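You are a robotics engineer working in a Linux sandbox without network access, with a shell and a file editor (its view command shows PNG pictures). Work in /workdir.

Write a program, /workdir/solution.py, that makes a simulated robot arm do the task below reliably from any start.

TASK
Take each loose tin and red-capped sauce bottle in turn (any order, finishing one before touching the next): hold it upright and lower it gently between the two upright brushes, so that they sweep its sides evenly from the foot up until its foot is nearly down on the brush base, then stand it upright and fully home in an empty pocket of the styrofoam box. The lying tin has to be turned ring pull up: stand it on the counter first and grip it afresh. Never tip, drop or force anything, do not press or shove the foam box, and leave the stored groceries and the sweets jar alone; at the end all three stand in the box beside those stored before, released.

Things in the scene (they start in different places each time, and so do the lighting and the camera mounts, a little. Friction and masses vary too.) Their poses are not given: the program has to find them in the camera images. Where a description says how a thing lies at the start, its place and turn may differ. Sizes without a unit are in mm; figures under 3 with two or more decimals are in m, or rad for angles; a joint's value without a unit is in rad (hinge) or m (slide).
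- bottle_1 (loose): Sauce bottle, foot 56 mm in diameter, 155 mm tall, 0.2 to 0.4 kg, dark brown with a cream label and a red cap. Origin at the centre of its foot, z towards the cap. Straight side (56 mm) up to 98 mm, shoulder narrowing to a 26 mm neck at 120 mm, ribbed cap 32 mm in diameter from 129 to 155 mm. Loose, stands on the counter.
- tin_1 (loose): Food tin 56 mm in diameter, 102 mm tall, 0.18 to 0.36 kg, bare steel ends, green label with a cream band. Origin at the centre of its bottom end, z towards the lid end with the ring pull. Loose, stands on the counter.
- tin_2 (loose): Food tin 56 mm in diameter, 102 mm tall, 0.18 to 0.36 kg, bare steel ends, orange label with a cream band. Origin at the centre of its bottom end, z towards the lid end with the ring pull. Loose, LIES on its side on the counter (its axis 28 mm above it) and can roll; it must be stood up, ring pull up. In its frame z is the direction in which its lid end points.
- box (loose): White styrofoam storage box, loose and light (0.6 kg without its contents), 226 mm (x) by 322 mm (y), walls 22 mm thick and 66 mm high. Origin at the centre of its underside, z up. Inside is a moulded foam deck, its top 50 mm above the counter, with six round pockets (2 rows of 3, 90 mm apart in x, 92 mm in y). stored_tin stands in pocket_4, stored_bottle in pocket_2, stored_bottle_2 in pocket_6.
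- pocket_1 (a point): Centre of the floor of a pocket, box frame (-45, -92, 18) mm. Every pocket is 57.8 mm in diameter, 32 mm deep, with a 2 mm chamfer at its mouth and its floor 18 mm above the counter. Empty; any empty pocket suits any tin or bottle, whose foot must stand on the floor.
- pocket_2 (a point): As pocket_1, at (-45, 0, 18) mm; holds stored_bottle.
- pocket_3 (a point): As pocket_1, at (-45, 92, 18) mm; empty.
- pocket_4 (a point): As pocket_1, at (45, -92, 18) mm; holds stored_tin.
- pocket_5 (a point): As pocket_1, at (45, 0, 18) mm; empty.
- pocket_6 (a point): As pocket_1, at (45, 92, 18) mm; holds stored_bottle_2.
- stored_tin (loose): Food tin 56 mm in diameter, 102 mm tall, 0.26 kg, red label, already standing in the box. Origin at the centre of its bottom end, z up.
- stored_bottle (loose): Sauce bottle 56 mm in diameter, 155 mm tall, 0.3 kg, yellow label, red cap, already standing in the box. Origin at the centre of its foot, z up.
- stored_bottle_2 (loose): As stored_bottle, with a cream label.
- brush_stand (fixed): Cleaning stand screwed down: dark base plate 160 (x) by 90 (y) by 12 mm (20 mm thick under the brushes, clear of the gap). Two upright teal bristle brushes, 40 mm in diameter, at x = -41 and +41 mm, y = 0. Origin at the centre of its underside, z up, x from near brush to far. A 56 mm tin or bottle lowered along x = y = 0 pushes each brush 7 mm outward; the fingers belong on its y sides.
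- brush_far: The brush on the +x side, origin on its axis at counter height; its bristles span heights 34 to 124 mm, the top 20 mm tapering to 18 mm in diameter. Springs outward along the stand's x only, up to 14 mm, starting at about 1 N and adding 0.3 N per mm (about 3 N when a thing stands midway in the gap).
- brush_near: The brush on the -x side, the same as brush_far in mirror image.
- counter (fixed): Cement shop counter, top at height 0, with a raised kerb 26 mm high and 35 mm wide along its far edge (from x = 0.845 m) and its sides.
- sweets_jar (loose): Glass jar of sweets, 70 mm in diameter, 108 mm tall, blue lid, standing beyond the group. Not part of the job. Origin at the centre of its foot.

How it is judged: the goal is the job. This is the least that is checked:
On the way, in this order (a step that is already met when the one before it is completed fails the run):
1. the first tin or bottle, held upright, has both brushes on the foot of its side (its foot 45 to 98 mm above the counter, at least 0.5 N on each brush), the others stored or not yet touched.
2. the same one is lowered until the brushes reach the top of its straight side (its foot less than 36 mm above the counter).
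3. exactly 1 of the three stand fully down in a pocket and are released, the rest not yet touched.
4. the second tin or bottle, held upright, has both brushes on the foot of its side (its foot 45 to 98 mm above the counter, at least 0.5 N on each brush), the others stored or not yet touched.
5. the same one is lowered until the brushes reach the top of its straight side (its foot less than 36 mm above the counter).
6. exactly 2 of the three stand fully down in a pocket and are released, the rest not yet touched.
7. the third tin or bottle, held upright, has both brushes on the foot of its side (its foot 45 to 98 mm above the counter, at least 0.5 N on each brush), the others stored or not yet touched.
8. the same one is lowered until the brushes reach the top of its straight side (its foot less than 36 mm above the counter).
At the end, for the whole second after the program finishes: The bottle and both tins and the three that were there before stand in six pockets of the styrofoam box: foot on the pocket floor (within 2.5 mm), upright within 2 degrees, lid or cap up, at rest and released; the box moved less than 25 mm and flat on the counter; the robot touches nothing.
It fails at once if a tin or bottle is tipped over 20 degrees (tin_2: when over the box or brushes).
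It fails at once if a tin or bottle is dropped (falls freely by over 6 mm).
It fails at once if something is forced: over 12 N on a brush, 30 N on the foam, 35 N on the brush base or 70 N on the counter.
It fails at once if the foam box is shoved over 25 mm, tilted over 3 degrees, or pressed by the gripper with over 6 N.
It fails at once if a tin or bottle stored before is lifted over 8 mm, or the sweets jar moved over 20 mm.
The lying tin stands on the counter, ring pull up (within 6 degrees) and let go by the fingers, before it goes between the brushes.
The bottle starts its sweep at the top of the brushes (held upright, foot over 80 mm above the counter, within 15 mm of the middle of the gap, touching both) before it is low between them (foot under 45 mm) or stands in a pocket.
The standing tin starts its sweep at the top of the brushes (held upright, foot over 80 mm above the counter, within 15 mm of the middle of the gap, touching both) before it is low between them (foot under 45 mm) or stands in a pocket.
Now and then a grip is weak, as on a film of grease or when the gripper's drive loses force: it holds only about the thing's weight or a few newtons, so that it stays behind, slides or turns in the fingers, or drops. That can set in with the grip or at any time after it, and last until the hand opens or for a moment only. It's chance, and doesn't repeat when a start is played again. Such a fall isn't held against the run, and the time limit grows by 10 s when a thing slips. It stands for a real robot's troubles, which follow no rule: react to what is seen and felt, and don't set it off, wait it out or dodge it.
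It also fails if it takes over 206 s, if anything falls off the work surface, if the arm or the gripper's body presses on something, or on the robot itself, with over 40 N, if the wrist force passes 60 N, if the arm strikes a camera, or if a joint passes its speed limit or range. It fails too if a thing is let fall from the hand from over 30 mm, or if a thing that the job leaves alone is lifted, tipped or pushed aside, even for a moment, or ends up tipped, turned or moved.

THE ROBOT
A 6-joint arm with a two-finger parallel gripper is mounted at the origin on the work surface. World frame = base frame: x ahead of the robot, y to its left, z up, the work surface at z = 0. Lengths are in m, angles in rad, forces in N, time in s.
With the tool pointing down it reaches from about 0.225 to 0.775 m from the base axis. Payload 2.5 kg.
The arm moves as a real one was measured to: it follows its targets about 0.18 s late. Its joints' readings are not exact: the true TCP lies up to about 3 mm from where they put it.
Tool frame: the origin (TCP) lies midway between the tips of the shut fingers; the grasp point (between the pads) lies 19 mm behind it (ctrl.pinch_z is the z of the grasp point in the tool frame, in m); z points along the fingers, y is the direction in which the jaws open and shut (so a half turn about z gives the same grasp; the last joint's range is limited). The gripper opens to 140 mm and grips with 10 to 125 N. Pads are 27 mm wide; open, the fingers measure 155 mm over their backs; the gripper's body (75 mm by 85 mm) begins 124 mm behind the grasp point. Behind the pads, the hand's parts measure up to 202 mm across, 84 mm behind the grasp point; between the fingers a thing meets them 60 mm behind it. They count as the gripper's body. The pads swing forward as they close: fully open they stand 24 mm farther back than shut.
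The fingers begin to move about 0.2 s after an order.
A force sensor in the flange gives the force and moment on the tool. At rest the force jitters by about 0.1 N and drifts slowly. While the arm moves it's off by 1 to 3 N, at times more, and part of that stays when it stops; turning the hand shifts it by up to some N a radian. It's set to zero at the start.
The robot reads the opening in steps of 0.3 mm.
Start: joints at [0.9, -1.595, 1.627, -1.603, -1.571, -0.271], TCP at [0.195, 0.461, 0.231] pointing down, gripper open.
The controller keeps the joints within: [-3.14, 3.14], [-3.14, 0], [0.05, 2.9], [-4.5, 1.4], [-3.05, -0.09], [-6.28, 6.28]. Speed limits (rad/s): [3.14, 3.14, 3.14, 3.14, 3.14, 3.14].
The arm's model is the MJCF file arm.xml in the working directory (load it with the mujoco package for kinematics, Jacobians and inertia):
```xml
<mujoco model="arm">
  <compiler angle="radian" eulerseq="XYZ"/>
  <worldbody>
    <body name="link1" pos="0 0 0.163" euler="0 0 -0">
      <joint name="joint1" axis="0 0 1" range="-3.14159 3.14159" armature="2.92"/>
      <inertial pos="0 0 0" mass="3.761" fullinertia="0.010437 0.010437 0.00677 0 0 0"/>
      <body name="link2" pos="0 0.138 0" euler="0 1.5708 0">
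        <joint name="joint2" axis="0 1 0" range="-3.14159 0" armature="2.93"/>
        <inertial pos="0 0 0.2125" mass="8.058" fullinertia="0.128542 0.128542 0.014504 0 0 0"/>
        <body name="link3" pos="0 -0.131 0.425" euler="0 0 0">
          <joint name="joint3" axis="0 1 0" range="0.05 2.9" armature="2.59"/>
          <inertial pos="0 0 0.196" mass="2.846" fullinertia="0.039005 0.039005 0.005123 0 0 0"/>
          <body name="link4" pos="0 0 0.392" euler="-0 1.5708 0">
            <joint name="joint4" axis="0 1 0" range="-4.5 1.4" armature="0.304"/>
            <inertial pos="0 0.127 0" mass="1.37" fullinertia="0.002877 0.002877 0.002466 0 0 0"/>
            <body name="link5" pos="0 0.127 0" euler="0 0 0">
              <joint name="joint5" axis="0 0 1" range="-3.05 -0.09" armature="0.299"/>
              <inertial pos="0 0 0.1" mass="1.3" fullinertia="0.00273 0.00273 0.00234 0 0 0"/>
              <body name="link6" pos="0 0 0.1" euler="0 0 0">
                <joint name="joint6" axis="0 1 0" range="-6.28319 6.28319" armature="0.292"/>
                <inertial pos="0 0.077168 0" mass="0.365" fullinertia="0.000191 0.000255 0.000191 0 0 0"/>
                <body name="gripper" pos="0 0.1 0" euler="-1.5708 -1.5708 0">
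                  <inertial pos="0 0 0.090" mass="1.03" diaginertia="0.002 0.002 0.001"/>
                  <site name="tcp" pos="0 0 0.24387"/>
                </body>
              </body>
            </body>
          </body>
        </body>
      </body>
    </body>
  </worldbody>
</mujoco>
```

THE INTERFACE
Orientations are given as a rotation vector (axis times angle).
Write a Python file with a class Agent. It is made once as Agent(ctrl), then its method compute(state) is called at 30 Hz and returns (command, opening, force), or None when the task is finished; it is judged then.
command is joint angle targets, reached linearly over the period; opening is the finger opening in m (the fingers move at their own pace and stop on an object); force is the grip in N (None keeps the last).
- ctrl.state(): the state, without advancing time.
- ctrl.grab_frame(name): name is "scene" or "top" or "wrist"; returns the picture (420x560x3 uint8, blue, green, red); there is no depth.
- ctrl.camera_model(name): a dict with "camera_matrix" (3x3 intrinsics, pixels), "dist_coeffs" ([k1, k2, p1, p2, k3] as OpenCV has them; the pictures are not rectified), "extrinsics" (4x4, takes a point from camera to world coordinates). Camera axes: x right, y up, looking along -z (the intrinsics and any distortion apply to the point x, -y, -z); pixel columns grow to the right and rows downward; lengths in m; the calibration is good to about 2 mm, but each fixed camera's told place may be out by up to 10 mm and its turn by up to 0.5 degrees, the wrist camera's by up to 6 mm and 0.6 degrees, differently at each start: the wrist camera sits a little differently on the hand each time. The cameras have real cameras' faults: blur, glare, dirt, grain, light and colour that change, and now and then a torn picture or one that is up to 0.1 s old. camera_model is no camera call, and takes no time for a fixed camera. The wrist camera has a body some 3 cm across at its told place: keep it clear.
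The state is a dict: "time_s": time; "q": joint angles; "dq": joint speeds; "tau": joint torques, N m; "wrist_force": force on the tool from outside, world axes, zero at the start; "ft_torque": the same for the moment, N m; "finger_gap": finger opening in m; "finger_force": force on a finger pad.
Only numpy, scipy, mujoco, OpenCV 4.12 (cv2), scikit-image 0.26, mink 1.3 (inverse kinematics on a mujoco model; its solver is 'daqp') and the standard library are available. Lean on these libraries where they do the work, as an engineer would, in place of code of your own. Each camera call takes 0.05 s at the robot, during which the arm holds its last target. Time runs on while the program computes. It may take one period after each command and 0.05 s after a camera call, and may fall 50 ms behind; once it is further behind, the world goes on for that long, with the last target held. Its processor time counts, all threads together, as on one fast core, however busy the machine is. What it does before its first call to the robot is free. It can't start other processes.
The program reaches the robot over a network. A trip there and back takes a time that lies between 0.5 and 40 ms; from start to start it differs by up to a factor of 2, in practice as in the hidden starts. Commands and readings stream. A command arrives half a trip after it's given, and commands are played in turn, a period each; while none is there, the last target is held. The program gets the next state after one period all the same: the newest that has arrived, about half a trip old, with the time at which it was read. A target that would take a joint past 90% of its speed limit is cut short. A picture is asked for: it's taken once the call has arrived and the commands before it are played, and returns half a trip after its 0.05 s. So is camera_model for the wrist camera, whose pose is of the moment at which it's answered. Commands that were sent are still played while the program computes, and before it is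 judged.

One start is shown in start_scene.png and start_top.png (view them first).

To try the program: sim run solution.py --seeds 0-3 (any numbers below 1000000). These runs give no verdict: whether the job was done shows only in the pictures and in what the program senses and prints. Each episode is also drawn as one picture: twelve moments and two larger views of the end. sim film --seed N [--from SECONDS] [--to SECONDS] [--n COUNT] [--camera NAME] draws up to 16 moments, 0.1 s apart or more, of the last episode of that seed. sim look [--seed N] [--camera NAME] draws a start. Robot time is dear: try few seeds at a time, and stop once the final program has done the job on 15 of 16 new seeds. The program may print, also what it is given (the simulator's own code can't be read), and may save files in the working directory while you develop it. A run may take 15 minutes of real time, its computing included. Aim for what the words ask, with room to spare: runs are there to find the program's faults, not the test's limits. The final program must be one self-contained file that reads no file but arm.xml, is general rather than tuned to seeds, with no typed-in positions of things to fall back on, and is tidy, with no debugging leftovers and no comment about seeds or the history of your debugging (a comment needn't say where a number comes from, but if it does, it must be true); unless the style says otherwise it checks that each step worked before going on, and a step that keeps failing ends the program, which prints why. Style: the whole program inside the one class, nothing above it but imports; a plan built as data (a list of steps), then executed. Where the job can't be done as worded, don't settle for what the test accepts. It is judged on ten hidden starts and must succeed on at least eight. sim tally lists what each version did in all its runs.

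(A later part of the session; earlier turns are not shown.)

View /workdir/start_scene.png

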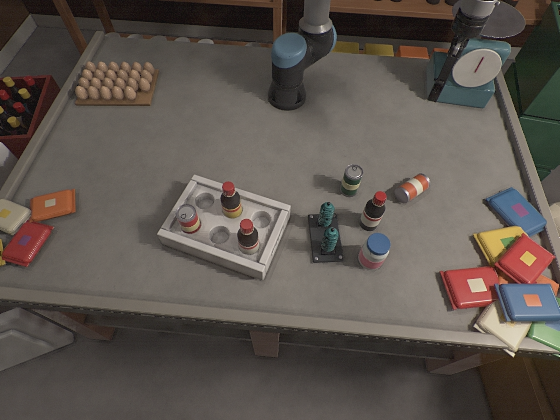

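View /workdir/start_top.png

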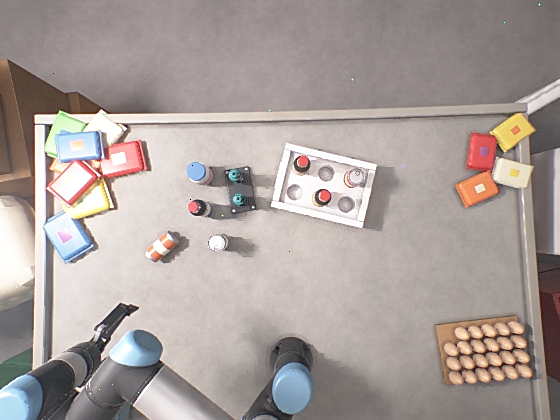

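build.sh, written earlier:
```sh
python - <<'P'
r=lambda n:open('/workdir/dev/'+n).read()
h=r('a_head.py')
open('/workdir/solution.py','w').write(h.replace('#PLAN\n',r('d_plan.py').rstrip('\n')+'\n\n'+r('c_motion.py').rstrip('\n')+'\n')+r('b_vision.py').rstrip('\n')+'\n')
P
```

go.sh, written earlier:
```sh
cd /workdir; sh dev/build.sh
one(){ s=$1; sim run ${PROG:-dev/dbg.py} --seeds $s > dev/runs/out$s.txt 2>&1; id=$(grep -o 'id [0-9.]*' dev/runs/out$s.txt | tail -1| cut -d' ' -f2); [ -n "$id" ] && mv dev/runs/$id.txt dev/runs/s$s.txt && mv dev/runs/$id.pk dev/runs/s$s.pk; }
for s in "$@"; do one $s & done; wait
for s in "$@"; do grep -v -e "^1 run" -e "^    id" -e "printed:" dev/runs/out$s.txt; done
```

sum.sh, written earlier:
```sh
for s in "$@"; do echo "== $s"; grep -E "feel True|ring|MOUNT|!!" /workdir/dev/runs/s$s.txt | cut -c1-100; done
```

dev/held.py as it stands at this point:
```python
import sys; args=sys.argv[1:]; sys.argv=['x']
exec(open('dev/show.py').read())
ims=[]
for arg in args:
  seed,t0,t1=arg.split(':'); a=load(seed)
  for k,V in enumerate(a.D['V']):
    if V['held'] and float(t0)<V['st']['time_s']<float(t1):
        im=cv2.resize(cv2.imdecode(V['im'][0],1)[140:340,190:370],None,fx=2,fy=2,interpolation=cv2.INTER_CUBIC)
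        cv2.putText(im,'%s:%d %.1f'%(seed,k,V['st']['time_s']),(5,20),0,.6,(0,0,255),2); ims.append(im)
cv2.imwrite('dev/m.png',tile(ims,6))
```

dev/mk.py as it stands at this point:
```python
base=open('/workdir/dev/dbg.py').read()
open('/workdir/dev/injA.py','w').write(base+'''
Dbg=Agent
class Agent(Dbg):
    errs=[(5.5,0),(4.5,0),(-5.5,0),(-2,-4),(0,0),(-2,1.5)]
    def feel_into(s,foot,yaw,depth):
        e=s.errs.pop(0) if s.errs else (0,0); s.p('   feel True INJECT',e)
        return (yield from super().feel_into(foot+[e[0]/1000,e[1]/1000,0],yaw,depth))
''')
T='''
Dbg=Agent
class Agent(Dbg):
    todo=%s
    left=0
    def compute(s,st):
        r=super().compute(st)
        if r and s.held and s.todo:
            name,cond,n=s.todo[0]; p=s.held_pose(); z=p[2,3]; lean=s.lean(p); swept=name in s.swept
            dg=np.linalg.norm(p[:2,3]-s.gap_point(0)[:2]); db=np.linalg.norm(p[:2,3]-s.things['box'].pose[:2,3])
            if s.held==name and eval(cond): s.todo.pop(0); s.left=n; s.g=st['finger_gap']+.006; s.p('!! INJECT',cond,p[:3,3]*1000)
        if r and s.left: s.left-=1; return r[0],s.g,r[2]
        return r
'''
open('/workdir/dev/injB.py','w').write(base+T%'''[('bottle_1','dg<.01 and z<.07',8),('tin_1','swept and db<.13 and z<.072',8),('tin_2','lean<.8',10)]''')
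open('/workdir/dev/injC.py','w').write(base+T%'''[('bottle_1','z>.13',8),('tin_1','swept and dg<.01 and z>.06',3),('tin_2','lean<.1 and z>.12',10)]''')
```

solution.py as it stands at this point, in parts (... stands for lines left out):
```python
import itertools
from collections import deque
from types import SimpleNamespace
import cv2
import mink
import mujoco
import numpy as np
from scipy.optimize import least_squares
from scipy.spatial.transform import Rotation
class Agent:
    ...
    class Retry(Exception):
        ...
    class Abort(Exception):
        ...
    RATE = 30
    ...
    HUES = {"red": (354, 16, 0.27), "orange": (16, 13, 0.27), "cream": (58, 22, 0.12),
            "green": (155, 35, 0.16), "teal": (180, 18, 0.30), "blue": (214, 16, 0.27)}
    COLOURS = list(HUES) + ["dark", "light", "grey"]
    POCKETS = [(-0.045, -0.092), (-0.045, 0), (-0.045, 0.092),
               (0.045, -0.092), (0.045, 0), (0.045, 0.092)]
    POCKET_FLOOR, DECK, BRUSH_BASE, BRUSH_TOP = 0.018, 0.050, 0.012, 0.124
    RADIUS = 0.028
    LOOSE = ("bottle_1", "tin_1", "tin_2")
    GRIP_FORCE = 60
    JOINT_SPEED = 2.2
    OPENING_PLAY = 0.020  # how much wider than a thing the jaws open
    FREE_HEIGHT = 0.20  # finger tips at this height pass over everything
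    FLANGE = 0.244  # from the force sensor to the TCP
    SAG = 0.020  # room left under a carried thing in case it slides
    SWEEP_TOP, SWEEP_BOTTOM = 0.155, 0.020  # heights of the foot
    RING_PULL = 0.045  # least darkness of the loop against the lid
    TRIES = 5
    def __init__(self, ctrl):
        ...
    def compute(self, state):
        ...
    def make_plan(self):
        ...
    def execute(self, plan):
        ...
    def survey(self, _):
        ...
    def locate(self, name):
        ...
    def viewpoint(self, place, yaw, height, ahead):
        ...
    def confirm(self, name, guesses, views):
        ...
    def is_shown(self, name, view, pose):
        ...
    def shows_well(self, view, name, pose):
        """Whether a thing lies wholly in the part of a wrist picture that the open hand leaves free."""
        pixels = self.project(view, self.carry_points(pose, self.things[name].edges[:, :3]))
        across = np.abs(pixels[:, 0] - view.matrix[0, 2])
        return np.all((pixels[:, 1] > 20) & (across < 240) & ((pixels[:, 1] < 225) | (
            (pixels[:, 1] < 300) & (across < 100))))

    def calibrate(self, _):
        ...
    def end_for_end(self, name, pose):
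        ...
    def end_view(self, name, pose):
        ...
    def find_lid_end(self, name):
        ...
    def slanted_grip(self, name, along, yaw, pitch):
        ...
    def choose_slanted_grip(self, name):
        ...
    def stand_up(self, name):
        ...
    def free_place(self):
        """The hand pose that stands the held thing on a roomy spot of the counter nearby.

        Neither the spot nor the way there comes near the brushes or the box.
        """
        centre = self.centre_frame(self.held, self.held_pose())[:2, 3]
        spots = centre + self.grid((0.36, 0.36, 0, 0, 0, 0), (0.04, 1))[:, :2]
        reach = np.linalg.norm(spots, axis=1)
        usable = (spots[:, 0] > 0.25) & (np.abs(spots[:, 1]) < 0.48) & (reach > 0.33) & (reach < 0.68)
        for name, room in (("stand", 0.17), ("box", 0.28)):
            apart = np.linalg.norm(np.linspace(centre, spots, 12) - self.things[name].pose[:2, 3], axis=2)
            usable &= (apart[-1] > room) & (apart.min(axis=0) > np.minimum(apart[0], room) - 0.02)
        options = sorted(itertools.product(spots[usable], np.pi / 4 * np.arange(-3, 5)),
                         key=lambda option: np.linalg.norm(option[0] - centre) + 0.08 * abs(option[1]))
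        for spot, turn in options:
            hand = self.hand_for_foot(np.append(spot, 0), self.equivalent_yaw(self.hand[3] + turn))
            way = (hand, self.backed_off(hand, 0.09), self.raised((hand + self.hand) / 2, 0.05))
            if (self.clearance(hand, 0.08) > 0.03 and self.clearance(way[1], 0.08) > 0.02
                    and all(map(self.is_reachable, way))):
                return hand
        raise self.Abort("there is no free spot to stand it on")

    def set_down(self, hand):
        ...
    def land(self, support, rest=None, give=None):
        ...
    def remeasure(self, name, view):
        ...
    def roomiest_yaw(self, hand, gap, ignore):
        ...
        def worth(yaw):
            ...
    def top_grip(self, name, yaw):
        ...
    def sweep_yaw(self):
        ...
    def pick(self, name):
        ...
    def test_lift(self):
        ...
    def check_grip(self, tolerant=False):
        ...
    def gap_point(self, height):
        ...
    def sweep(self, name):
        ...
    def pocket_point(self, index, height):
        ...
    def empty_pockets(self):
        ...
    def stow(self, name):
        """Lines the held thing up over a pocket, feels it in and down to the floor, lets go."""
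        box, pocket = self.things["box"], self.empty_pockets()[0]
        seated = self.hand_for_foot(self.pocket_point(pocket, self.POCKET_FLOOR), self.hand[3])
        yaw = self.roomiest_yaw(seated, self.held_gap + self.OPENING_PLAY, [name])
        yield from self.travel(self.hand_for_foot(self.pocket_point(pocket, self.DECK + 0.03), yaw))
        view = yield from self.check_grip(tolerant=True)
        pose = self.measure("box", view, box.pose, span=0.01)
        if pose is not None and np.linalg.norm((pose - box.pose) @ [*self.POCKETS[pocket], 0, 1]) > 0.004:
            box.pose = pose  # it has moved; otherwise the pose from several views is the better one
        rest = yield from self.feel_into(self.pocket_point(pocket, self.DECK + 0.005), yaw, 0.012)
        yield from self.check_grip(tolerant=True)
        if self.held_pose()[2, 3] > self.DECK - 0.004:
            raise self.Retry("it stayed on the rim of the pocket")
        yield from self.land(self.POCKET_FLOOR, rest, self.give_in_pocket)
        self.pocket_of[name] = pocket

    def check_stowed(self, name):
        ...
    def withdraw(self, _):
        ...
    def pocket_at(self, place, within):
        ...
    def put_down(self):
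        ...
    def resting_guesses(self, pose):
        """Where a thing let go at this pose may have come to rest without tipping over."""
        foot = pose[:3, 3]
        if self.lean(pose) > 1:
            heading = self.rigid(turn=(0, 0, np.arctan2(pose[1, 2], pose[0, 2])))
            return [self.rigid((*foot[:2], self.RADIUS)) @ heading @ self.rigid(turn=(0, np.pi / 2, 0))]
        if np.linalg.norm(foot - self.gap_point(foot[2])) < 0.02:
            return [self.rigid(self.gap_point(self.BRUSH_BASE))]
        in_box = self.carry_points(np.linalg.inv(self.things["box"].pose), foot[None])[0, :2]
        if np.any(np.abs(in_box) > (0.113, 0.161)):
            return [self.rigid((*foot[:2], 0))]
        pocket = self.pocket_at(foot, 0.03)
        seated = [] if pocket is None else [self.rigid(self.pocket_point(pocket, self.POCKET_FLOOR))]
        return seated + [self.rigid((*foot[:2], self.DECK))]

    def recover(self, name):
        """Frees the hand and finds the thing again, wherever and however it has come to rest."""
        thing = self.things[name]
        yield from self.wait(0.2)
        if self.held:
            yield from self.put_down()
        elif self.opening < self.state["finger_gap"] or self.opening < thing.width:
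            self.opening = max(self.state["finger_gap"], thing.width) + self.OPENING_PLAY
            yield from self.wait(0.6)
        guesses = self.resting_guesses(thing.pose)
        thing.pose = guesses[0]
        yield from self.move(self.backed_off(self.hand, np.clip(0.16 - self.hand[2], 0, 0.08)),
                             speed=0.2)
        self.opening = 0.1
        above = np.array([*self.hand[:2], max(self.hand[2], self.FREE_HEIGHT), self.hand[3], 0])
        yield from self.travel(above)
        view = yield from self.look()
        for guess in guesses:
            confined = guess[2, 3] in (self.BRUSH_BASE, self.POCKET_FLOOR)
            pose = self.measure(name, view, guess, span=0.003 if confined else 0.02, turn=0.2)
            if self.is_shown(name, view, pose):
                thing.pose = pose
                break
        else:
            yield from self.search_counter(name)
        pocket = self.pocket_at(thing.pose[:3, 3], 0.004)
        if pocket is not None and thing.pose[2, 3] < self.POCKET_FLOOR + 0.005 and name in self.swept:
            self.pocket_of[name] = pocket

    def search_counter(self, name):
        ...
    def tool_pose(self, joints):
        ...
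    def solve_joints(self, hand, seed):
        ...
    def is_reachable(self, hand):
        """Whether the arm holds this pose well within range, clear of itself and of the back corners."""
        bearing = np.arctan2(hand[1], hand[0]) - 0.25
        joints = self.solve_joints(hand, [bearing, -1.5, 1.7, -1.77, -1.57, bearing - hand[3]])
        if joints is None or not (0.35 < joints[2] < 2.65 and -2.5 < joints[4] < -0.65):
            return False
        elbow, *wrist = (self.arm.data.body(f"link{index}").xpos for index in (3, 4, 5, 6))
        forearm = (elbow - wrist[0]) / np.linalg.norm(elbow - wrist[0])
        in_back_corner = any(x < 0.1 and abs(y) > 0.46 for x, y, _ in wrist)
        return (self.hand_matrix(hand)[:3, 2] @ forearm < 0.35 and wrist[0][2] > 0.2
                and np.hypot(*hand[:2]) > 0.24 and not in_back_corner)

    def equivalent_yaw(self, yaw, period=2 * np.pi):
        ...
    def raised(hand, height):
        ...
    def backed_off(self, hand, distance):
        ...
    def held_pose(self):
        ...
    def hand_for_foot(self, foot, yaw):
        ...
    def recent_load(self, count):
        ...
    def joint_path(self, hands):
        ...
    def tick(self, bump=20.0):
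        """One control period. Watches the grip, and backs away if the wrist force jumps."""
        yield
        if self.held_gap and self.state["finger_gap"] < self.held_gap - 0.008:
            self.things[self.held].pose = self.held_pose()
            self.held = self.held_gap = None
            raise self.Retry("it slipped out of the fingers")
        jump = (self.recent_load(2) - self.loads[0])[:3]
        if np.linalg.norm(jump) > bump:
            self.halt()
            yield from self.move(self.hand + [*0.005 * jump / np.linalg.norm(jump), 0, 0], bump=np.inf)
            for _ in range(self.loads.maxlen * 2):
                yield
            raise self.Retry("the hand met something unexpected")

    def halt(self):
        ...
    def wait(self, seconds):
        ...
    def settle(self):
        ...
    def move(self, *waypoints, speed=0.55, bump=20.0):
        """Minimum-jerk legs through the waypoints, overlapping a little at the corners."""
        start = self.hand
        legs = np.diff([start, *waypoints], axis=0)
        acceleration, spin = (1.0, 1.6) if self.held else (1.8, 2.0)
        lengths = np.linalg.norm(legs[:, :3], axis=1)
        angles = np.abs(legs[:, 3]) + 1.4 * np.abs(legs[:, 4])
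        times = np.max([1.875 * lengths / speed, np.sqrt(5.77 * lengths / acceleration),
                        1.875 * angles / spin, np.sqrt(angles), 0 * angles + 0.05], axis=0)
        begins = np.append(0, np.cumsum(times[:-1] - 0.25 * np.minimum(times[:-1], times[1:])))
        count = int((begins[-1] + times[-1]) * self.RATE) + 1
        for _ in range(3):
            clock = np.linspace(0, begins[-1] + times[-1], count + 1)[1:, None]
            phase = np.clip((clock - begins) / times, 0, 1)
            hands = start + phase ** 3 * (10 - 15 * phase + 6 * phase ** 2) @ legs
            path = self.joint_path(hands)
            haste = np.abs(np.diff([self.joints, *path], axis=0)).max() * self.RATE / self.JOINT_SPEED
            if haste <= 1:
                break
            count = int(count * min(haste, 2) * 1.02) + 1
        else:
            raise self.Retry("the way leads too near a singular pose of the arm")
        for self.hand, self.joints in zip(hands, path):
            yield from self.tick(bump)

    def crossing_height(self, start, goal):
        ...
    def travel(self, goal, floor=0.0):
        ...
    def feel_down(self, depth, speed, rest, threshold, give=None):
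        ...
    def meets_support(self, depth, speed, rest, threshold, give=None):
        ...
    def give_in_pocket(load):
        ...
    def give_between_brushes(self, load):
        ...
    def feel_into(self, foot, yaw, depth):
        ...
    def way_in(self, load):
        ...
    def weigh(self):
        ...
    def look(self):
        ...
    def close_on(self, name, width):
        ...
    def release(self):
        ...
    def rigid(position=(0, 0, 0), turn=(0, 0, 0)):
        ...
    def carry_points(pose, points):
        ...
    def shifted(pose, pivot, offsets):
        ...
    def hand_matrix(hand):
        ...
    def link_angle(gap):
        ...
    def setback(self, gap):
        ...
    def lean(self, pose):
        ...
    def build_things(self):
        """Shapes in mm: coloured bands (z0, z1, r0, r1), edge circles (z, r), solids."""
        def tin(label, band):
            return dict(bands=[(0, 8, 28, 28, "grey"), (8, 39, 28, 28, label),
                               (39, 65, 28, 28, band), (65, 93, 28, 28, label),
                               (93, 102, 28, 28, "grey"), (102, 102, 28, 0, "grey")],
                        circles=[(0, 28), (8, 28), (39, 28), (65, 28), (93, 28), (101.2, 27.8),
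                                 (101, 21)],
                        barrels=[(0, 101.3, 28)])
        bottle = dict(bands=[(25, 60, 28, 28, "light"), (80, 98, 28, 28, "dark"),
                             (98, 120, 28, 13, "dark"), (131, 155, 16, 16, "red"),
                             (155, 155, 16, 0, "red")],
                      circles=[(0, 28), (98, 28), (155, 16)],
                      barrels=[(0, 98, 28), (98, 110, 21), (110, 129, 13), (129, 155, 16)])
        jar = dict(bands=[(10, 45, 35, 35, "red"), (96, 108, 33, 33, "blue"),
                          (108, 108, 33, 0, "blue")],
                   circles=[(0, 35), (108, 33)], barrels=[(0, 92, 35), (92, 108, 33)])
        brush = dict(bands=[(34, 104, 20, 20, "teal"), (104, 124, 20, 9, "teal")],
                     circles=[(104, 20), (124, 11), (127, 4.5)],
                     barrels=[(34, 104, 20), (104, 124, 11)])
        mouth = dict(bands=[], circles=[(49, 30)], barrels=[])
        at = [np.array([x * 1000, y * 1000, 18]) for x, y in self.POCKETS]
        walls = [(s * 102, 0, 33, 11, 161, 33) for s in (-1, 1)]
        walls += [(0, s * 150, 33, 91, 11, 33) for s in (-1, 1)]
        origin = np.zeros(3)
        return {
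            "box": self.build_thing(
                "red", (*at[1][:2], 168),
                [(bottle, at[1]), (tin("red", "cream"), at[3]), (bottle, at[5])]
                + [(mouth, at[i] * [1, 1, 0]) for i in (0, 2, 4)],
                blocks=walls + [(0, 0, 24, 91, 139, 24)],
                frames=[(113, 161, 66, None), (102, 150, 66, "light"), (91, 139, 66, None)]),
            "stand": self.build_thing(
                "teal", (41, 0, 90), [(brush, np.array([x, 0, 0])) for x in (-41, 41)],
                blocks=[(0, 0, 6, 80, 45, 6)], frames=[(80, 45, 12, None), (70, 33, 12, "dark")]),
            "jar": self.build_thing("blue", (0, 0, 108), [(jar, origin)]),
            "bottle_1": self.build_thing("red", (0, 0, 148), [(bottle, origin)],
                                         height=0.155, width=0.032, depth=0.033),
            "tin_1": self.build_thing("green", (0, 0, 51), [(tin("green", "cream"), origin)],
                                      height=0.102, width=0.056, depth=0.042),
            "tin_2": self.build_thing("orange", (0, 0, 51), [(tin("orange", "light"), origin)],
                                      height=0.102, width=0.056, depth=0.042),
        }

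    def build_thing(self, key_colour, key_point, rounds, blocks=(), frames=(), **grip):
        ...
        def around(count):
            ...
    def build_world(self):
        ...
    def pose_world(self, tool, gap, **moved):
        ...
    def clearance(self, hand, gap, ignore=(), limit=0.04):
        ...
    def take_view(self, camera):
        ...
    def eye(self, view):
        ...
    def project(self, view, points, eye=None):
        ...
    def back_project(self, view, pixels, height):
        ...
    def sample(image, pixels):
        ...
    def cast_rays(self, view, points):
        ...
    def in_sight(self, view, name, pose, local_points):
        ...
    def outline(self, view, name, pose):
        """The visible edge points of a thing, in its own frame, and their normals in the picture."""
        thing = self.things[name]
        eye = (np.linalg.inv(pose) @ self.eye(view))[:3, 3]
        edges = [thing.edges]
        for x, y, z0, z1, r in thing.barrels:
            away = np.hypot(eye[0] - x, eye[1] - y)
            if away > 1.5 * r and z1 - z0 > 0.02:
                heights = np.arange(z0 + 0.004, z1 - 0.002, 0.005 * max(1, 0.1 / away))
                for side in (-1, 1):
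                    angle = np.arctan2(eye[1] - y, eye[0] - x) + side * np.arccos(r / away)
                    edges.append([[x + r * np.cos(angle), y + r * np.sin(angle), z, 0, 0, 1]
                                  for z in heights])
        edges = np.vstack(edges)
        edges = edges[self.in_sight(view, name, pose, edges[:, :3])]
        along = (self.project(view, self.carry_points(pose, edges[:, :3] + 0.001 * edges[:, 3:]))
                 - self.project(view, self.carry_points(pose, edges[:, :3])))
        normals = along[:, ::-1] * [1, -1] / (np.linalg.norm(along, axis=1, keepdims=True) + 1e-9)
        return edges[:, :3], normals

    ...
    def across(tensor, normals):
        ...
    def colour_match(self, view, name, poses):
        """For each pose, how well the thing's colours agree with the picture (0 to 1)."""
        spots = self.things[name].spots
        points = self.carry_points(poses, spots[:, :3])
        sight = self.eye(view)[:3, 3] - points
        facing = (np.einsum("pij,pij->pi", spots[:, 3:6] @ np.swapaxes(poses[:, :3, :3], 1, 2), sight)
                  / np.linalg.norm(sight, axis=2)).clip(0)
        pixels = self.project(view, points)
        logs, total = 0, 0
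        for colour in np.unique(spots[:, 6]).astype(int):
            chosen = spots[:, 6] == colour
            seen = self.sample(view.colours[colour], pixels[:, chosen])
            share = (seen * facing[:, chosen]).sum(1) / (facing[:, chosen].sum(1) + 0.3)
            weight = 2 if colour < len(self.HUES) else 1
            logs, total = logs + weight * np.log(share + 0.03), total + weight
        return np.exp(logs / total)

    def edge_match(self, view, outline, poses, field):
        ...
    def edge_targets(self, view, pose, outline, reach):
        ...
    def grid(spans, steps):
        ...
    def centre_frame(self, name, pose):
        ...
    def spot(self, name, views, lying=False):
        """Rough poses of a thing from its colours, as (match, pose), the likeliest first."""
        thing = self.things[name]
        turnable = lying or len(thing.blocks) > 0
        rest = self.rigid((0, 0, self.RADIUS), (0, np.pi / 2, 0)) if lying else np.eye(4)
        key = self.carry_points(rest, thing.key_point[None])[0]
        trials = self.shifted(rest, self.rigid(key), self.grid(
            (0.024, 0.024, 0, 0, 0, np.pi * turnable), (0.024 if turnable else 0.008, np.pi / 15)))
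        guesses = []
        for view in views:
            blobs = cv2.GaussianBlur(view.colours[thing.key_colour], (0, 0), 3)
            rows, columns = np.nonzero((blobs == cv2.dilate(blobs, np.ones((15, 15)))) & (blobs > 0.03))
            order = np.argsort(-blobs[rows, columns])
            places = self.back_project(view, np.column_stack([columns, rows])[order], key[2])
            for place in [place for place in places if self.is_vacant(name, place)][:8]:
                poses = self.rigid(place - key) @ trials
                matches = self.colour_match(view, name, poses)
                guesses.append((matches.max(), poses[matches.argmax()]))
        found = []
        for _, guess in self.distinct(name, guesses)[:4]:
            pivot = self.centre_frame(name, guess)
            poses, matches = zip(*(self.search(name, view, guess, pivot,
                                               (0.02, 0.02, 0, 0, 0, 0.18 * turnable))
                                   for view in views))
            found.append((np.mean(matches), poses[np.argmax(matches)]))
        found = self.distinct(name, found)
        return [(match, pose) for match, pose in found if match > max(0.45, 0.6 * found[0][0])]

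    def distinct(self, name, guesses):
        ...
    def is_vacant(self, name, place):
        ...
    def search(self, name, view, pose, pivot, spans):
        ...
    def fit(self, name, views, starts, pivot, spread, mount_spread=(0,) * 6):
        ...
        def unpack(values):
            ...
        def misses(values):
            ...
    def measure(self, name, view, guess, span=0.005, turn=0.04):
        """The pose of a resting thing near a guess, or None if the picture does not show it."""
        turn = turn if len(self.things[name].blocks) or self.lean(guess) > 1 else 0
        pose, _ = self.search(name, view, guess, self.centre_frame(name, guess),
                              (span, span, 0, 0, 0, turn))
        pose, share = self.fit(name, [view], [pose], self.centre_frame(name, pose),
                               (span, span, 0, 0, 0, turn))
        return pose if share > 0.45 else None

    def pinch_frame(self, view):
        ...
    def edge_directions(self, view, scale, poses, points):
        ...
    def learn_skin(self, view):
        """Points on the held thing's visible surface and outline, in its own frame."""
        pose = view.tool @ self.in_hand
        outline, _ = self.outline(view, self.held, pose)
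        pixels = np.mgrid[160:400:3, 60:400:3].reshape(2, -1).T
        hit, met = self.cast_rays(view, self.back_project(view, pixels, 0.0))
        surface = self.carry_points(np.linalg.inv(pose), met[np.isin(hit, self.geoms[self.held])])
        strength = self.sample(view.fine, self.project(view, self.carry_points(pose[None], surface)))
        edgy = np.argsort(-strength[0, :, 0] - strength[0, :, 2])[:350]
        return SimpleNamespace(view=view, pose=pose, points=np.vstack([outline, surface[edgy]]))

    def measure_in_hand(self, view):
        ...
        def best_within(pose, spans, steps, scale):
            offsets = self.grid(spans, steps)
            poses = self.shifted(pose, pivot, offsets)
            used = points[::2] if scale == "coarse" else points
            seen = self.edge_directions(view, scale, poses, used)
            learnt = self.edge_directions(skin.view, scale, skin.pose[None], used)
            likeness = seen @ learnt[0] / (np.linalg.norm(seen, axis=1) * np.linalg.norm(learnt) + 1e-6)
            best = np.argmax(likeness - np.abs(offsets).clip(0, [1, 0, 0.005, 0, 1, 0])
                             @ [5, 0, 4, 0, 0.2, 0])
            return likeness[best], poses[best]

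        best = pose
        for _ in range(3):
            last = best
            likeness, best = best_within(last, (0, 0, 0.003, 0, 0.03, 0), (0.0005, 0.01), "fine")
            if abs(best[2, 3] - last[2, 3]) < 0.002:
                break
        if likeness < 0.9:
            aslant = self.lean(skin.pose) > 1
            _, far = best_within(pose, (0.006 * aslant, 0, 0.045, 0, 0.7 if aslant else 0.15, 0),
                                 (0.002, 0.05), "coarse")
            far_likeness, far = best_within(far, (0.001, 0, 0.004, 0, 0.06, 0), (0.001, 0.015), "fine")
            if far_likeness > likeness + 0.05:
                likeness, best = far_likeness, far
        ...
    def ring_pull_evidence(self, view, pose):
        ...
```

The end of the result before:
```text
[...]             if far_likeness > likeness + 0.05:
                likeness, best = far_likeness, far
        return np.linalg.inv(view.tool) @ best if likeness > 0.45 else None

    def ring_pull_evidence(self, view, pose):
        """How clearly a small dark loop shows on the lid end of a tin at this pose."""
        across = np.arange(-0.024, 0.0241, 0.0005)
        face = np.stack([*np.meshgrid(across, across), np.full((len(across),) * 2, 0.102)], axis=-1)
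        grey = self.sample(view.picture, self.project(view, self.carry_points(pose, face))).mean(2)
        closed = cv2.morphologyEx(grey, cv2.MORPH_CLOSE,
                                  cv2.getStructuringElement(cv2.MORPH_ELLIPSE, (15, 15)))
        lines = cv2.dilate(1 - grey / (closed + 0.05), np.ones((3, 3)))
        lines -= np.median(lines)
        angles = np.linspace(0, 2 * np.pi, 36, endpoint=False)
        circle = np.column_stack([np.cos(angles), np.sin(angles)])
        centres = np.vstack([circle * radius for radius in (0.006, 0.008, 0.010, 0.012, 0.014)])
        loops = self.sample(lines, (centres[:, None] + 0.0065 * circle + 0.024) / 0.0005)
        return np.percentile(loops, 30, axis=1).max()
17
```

```bash
cd /workdir; cat > dev/t10.py <<'E'
import sys; sys.argv=['x']
exec(open('dev/show.py').read())
for seed in (11,18,19,7,5,17,9,0,1):
  a=load(seed); n,ks,p,sh,m=[f for f in a.D['F'] if f[0]=='jar'][-1]; v=a.view(ks[0]); a.mount=m; out=''
  E=a.things['jar'].edges.copy()
  for r in (31,32,33,34,35,36):
    e=E.copy(); t=e[:,2]>.1; e[t,:2]*=r/33; a.things['jar'].edges=e
    q,_=a.search('jar',v,p,a.centre_frame('jar',p),(.005,.005,0,0,0,0)); out+=' %.2f'%a.fit('jar',[v],[q],a.centre_frame('jar',p),(.005,.005,0,0,0,0))[1]
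  print(seed,out)
E
python dev/t10.py
```

```text
11  0.82 0.76 0.52 0.56 0.58 0.54
18  0.78 0.62 0.76 0.59 0.49 0.41
19  0.82 0.81 0.51 0.58 0.55 0.55
7  0.83 0.78 0.60 0.57 0.55 0.54
5  0.82 0.71 0.70 0.60 0.46 0.50
17  0.83 0.76 0.47 0.46 0.47 0.47
9  0.86 0.80 0.73 0.60 0.53 0.53
0  0.90 0.60 0.60 0.57 0.49 0.44
1  0.76 0.65 0.69 0.51 0.43 0.41
```

```bash
cd /workdir; python - <<'E'
def sub(p,*pairs):
    s=open(p).read()
    for a,b in pairs:
        assert a in s,(p,a); s=s.replace(a,b)
    open(p,'w').write(s)
sub('dev/a_head.py',("(96, 108, 33, 33,","(96, 108, 31, 31,"),("(108, 108, 33, 0,","(108, 108, 31, 0,"),("(108, 33)], barrels=[(0, 92, 35), (92, 108, 33)]","(108, 31)], barrels=[(0, 94, 35), (94, 108, 31)]"))
sub('dev/b_vision.py',("return pose if share > 0.45 else None","return pose if share > 0.42 else None"),
("""                if np.any(np.linalg.norm(thing.barrels[:, :2] - local[:2], axis=1) < 0.035) \\
                        and 0 < local[2] < thing.barrels[:, 3].max():
""","""                apart = np.linalg.norm(thing.barrels[:, :2] - local[:2], axis=1).min()
                if apart < 0.035 and 0 < local[2] < thing.barrels[:, 3].max():
"""),
("""            rows, columns = np.nonzero((blobs == cv2.dilate(blobs, np.ones((15, 15)))) & (blobs > 0.03))
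""","""            peaks = (blobs == cv2.dilate(blobs, np.ones((15, 15)))) & (blobs > 0.03)
            rows, columns = np.nonzero(peaks)
"""),
("""        facing = (np.einsum("pij,pij->pi", spots[:, 3:6] @ np.swapaxes(poses[:, :3, :3], 1, 2), sight)
                  / np.linalg.norm(sight, axis=2)).clip(0)
""","""        normals = spots[:, 3:6] @ np.swapaxes(poses[:, :3, :3], 1, 2)
        facing = (np.einsum("pij,pij->pi", normals, sight) / np.linalg.norm(sight, axis=2)).clip(0)
"""),
("""            likeness = seen @ learnt[0] / (np.linalg.norm(seen, axis=1) * np.linalg.norm(learnt) + 1e-6)
            best = np.argmax(likeness - np.abs(offsets).clip(0, [1, 0, 0.005, 0, 1, 0])
                             @ [5, 0, 4, 0, 0.2, 0])
""","""            norms = np.linalg.norm(seen, axis=1) * np.linalg.norm(learnt)
            likeness = seen @ learnt[0] / (norms + 1e-6)
            reluctance = np.abs(offsets).clip(0, [1, 0, 0.005, 0, 1, 0]) @ [5, 0, 4, 0, 0.2, 0]
            best = np.argmax(likeness - reluctance)
"""),
("""            far_likeness, far = best_within(far, (0.001, 0, 0.004, 0, 0.06, 0), (0.001, 0.015), "fine")
""","""            far_likeness, far = best_within(far, (0.001, 0, 0.004, 0, 0.06, 0),
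                                            (0.001, 0.015), "fine")
"""),
("""        strength = self.sample(view.fine, self.project(view, self.carry_points(pose[None], surface)))
        edgy = np.argsort(-strength[0, :, 0] - strength[0, :, 2])[:350]
""","""        tensor = self.sample(view.fine, self.project(view, self.carry_points(pose[None], surface)))
        edgy = np.argsort(-tensor[0, :, 0] - tensor[0, :, 2])[:350]
"""),
("The visible edge points of a thing, in its own frame, and their normals in the picture.","The visible edge points of a thing, in its own frame, and their picture normals."))
sub('dev/c_motion.py',("Whether the arm holds this pose well within range, clear of itself and of the back corners.","Whether the arm holds a pose well within range, clear of itself and the back corners."),
("""            yield from self.move(self.hand + [*0.005 * jump / np.linalg.norm(jump), 0, 0], bump=np.inf)
""","""            away = 0.005 * jump / np.linalg.norm(jump)
            yield from self.move(self.hand + [*away, 0, 0], bump=np.inf)
"""),
("""            haste = np.abs(np.diff([self.joints, *path], axis=0)).max() * self.RATE / self.JOINT_SPEED
""","""            fastest = np.abs(np.diff([self.joints, *path], axis=0)).max() * self.RATE
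            haste = fastest / self.JOINT_SPEED
"""))
sub('dev/d_plan.py',("""        self.opening = 0.1
        above =""","""        above ="""),("""        yield from self.travel(above)
""","""        yield from self.travel(above)
        self.opening = 0.1
        yield from self.wait(0.3)
"""),
("Whether a thing lies wholly in the part of a wrist picture that the open hand leaves free.","Whether a thing lies wholly in the part of a wrist picture that the hand leaves free."),
("""        if pose is not None and np.linalg.norm((pose - box.pose) @ [*self.POCKETS[pocket], 0, 1]) > 0.004:
""","""        mouth = [*self.POCKETS[pocket], self.DECK, 1]
        if pose is not None and np.linalg.norm((pose - box.pose) @ mouth) > 0.004:
"""),
("""        usable = (spots[:, 0] > 0.25) & (np.abs(spots[:, 1]) < 0.48) & (reach > 0.33) & (reach < 0.68)
""","""        usable = (spots[:, 0] > 0.25) & (abs(spots[:, 1]) < 0.48) & (reach > 0.33) & (reach < 0.68)
"""),
("""            apart = np.linalg.norm(np.linspace(centre, spots, 12) - self.things[name].pose[:2, 3], axis=2)
""","""            ways = np.linspace(centre, spots, 12)
            apart = np.linalg.norm(ways - self.things[name].pose[:2, 3], axis=2)
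"""),
("""                         key=lambda option: np.linalg.norm(option[0] - centre) + 0.08 * abs(option[1]))""","""                         key=lambda pair: np.linalg.norm(pair[0] - centre) + 0.08 * abs(pair[1]))"""),
("""            heading = self.rigid(turn=(0, 0, np.arctan2(pose[1, 2], pose[0, 2])))
            return [self.rigid((*foot[:2], self.RADIUS)) @ heading @ self.rigid(turn=(0, np.pi / 2, 0))]
""","""            heading = np.arctan2(pose[1, 2], pose[0, 2])
            return [self.rigid((*foot[:2], self.RADIUS), (0, 0, heading))
                    @ self.rigid(turn=(0, np.pi / 2, 0))]
"""),
("""        pocket = self.pocket_at(foot, 0.03)
        seated = [] if pocket is None else [self.rigid(self.pocket_point(pocket, self.POCKET_FLOOR))]
        return seated + [self.rigid((*foot[:2], self.DECK))]
""","""        pocket, on_deck = self.pocket_at(foot, 0.03), self.rigid((*foot[:2], self.DECK))
        if pocket is None:
            return [on_deck]
        return [self.rigid(self.pocket_point(pocket, self.POCKET_FLOOR)), on_deck]
"""),
("""        if pocket is not None and thing.pose[2, 3] < self.POCKET_FLOOR + 0.005 and name in self.swept:
""","""        if pocket is not None and thing.pose[2, 3] < self.DECK and name in self.swept:
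"""))
sub('dev/mk.py',("('bottle_1','dg<.01 and z<.07',8),('tin_1','swept and db<.13 and z<.072',8),('tin_2','lean<.8',10)","('tin_1','swept and db<.13 and z<.0801',8),('tin_2','lean<.8',10)"),
("('bottle_1','z>.13',8),('tin_1','swept and dg<.01 and z>.06',3),('tin_2','lean<.1 and z>.12',10)","('bottle_1','swept and db<.13 and z<.0801',3),('tin_1','dg<.01 and z<.07',3),('tin_2','lean<1.0',3)"))
E
python dev/mk.py; sh dev/build.sh; awk 'length>100{print FNR": "length}' solution.py
(PROG=dev/injB.py sh dev/go.sh 3 & sleep 2; PROG=dev/injC.py sh dev/go.sh 8 & wait); sh dev/sum.sh 3 8
```

```text
seed 8: ran (54.77 s, 3.86 s of it while the program computed)
  peaks (forces smoothed over 0.04 s; joint_speed as a share of its limit): {'wrist_N': 1.95, 'joint_speed': 0.66}
    24.5 s, locate tin_1: it was not found
    32.1 s, locate tin_1: it was not found
    38.2 s, locate tin_1: it was not found
    45.9 s, locate tin_1: it was not found
    53.5 s, locate tin_1: it was not found
    Stopped: tin_1 failed 5 times.
seed 8 drawn, picture: /workdir/pics/film_45_8.png
seed 3: ran (162.77 s, 3.59 s of it while the program computed)
  peaks (forces smoothed over 0.04 s; joint_speed as a share of its limit): {'wrist_N': 6.79, 'joint_speed': 0.66}
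    69.6 s, stow tin_1: it slipped out of the fingers
    85.6 s, stand_up tin_2: the grip has lost its force
    100.6 s, stand_up tin_2: it slipped out of the fingers
    Done: all three were swept and stand in the box.
seed 3 drawn, picture: /workdir/pics/film_44_3.png
== 3
  13.4    MOUNT [-0.9 -0.1  0.7] [0.11, -0.24, -0.05]
  16.9    ring 0.261
  35.8    feel False foot 20.0 moved [  -0.    0. -100.] Fmax [1.1 2.2 4.9] Mend [0.48, -0.08, 0.0]
  44.9    feel False foot 43.0 moved [  0.   0. -12.] Fmax [1.2 1.6 1.4] Mend [-0.54, 0.31, -0.01]
  47.4    feel True foot 18.8 moved [-0.1 -0.2 -4.2] Fmax [2.  1.8 7.2] Mend [-0.09, 0.7, 0.01]
  51.3    ring 0.396
  64.7    feel False foot 20.0 moved [  -0.3    0.1 -100. ] Fmax [1.2 1.3 4.8] Mend [0.07, 0.02, 0.01]
  68.9 !! INJECT swept and db<.13 and z<.0801 [ 477.6 -150.9   80.1]
  69.6 !! stow it slipped out of the fingers
  71.5    ring 0.332
  75.2    ring 0.002
  77.9    ring 0.275
  85.6 !! stand_up the grip has lost its force
  90.5    ring 0.002
  93.3    ring 0.260
 100.0 !! INJECT lean<.8 [512.  415.2  48.6]
 100.6 !! set_down it slipped out of the fingers
 100.6 !! stand_up it slipped out of the fingers
 113.0    ring 0.000
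 115.8    ring 0.244
 129.2    feel True foot -1.6 moved [ 0.   0.1 -6.6] Fmax [0.9 1.1 6.1] Mend [1.17, 0.82, 0.36]
 132.9    ring 0.317
 146.8    feel False foot 20.0 moved [   0.5   -0.1 -100. ] Fmax [1.  1.2 5.1] Mend [-0.01, -0.04, 0.0]
 156.1    feel False foot 43.0 moved [  0.   0. -12.] Fmax [0.8 0.6 0.8] Mend [-0.01, -0.01, 0.01]
 158.7    feel True foot 18.1 moved [-0.  -0.  -4.9] Fmax [0.6 1.4 6.8] Mend [0.32, 0.33, -0.03]
== 8
  13.0    MOUNT [1.9 1.  1.9] [0.14, 0.24, 0.05]
  16.5    ring 0.005
  17.4    ring 0.003
  24.5 !! locate it was not found
  26.9    ring -0.001
  32.1 !! locate it was not found
  34.5    ring 0.003
  38.2 !! locate it was not found
  40.6    ring 0.001
  45.9 !! locate it was not found
  48.3    ring -0.001
  53.5 !! locate it was not found
```

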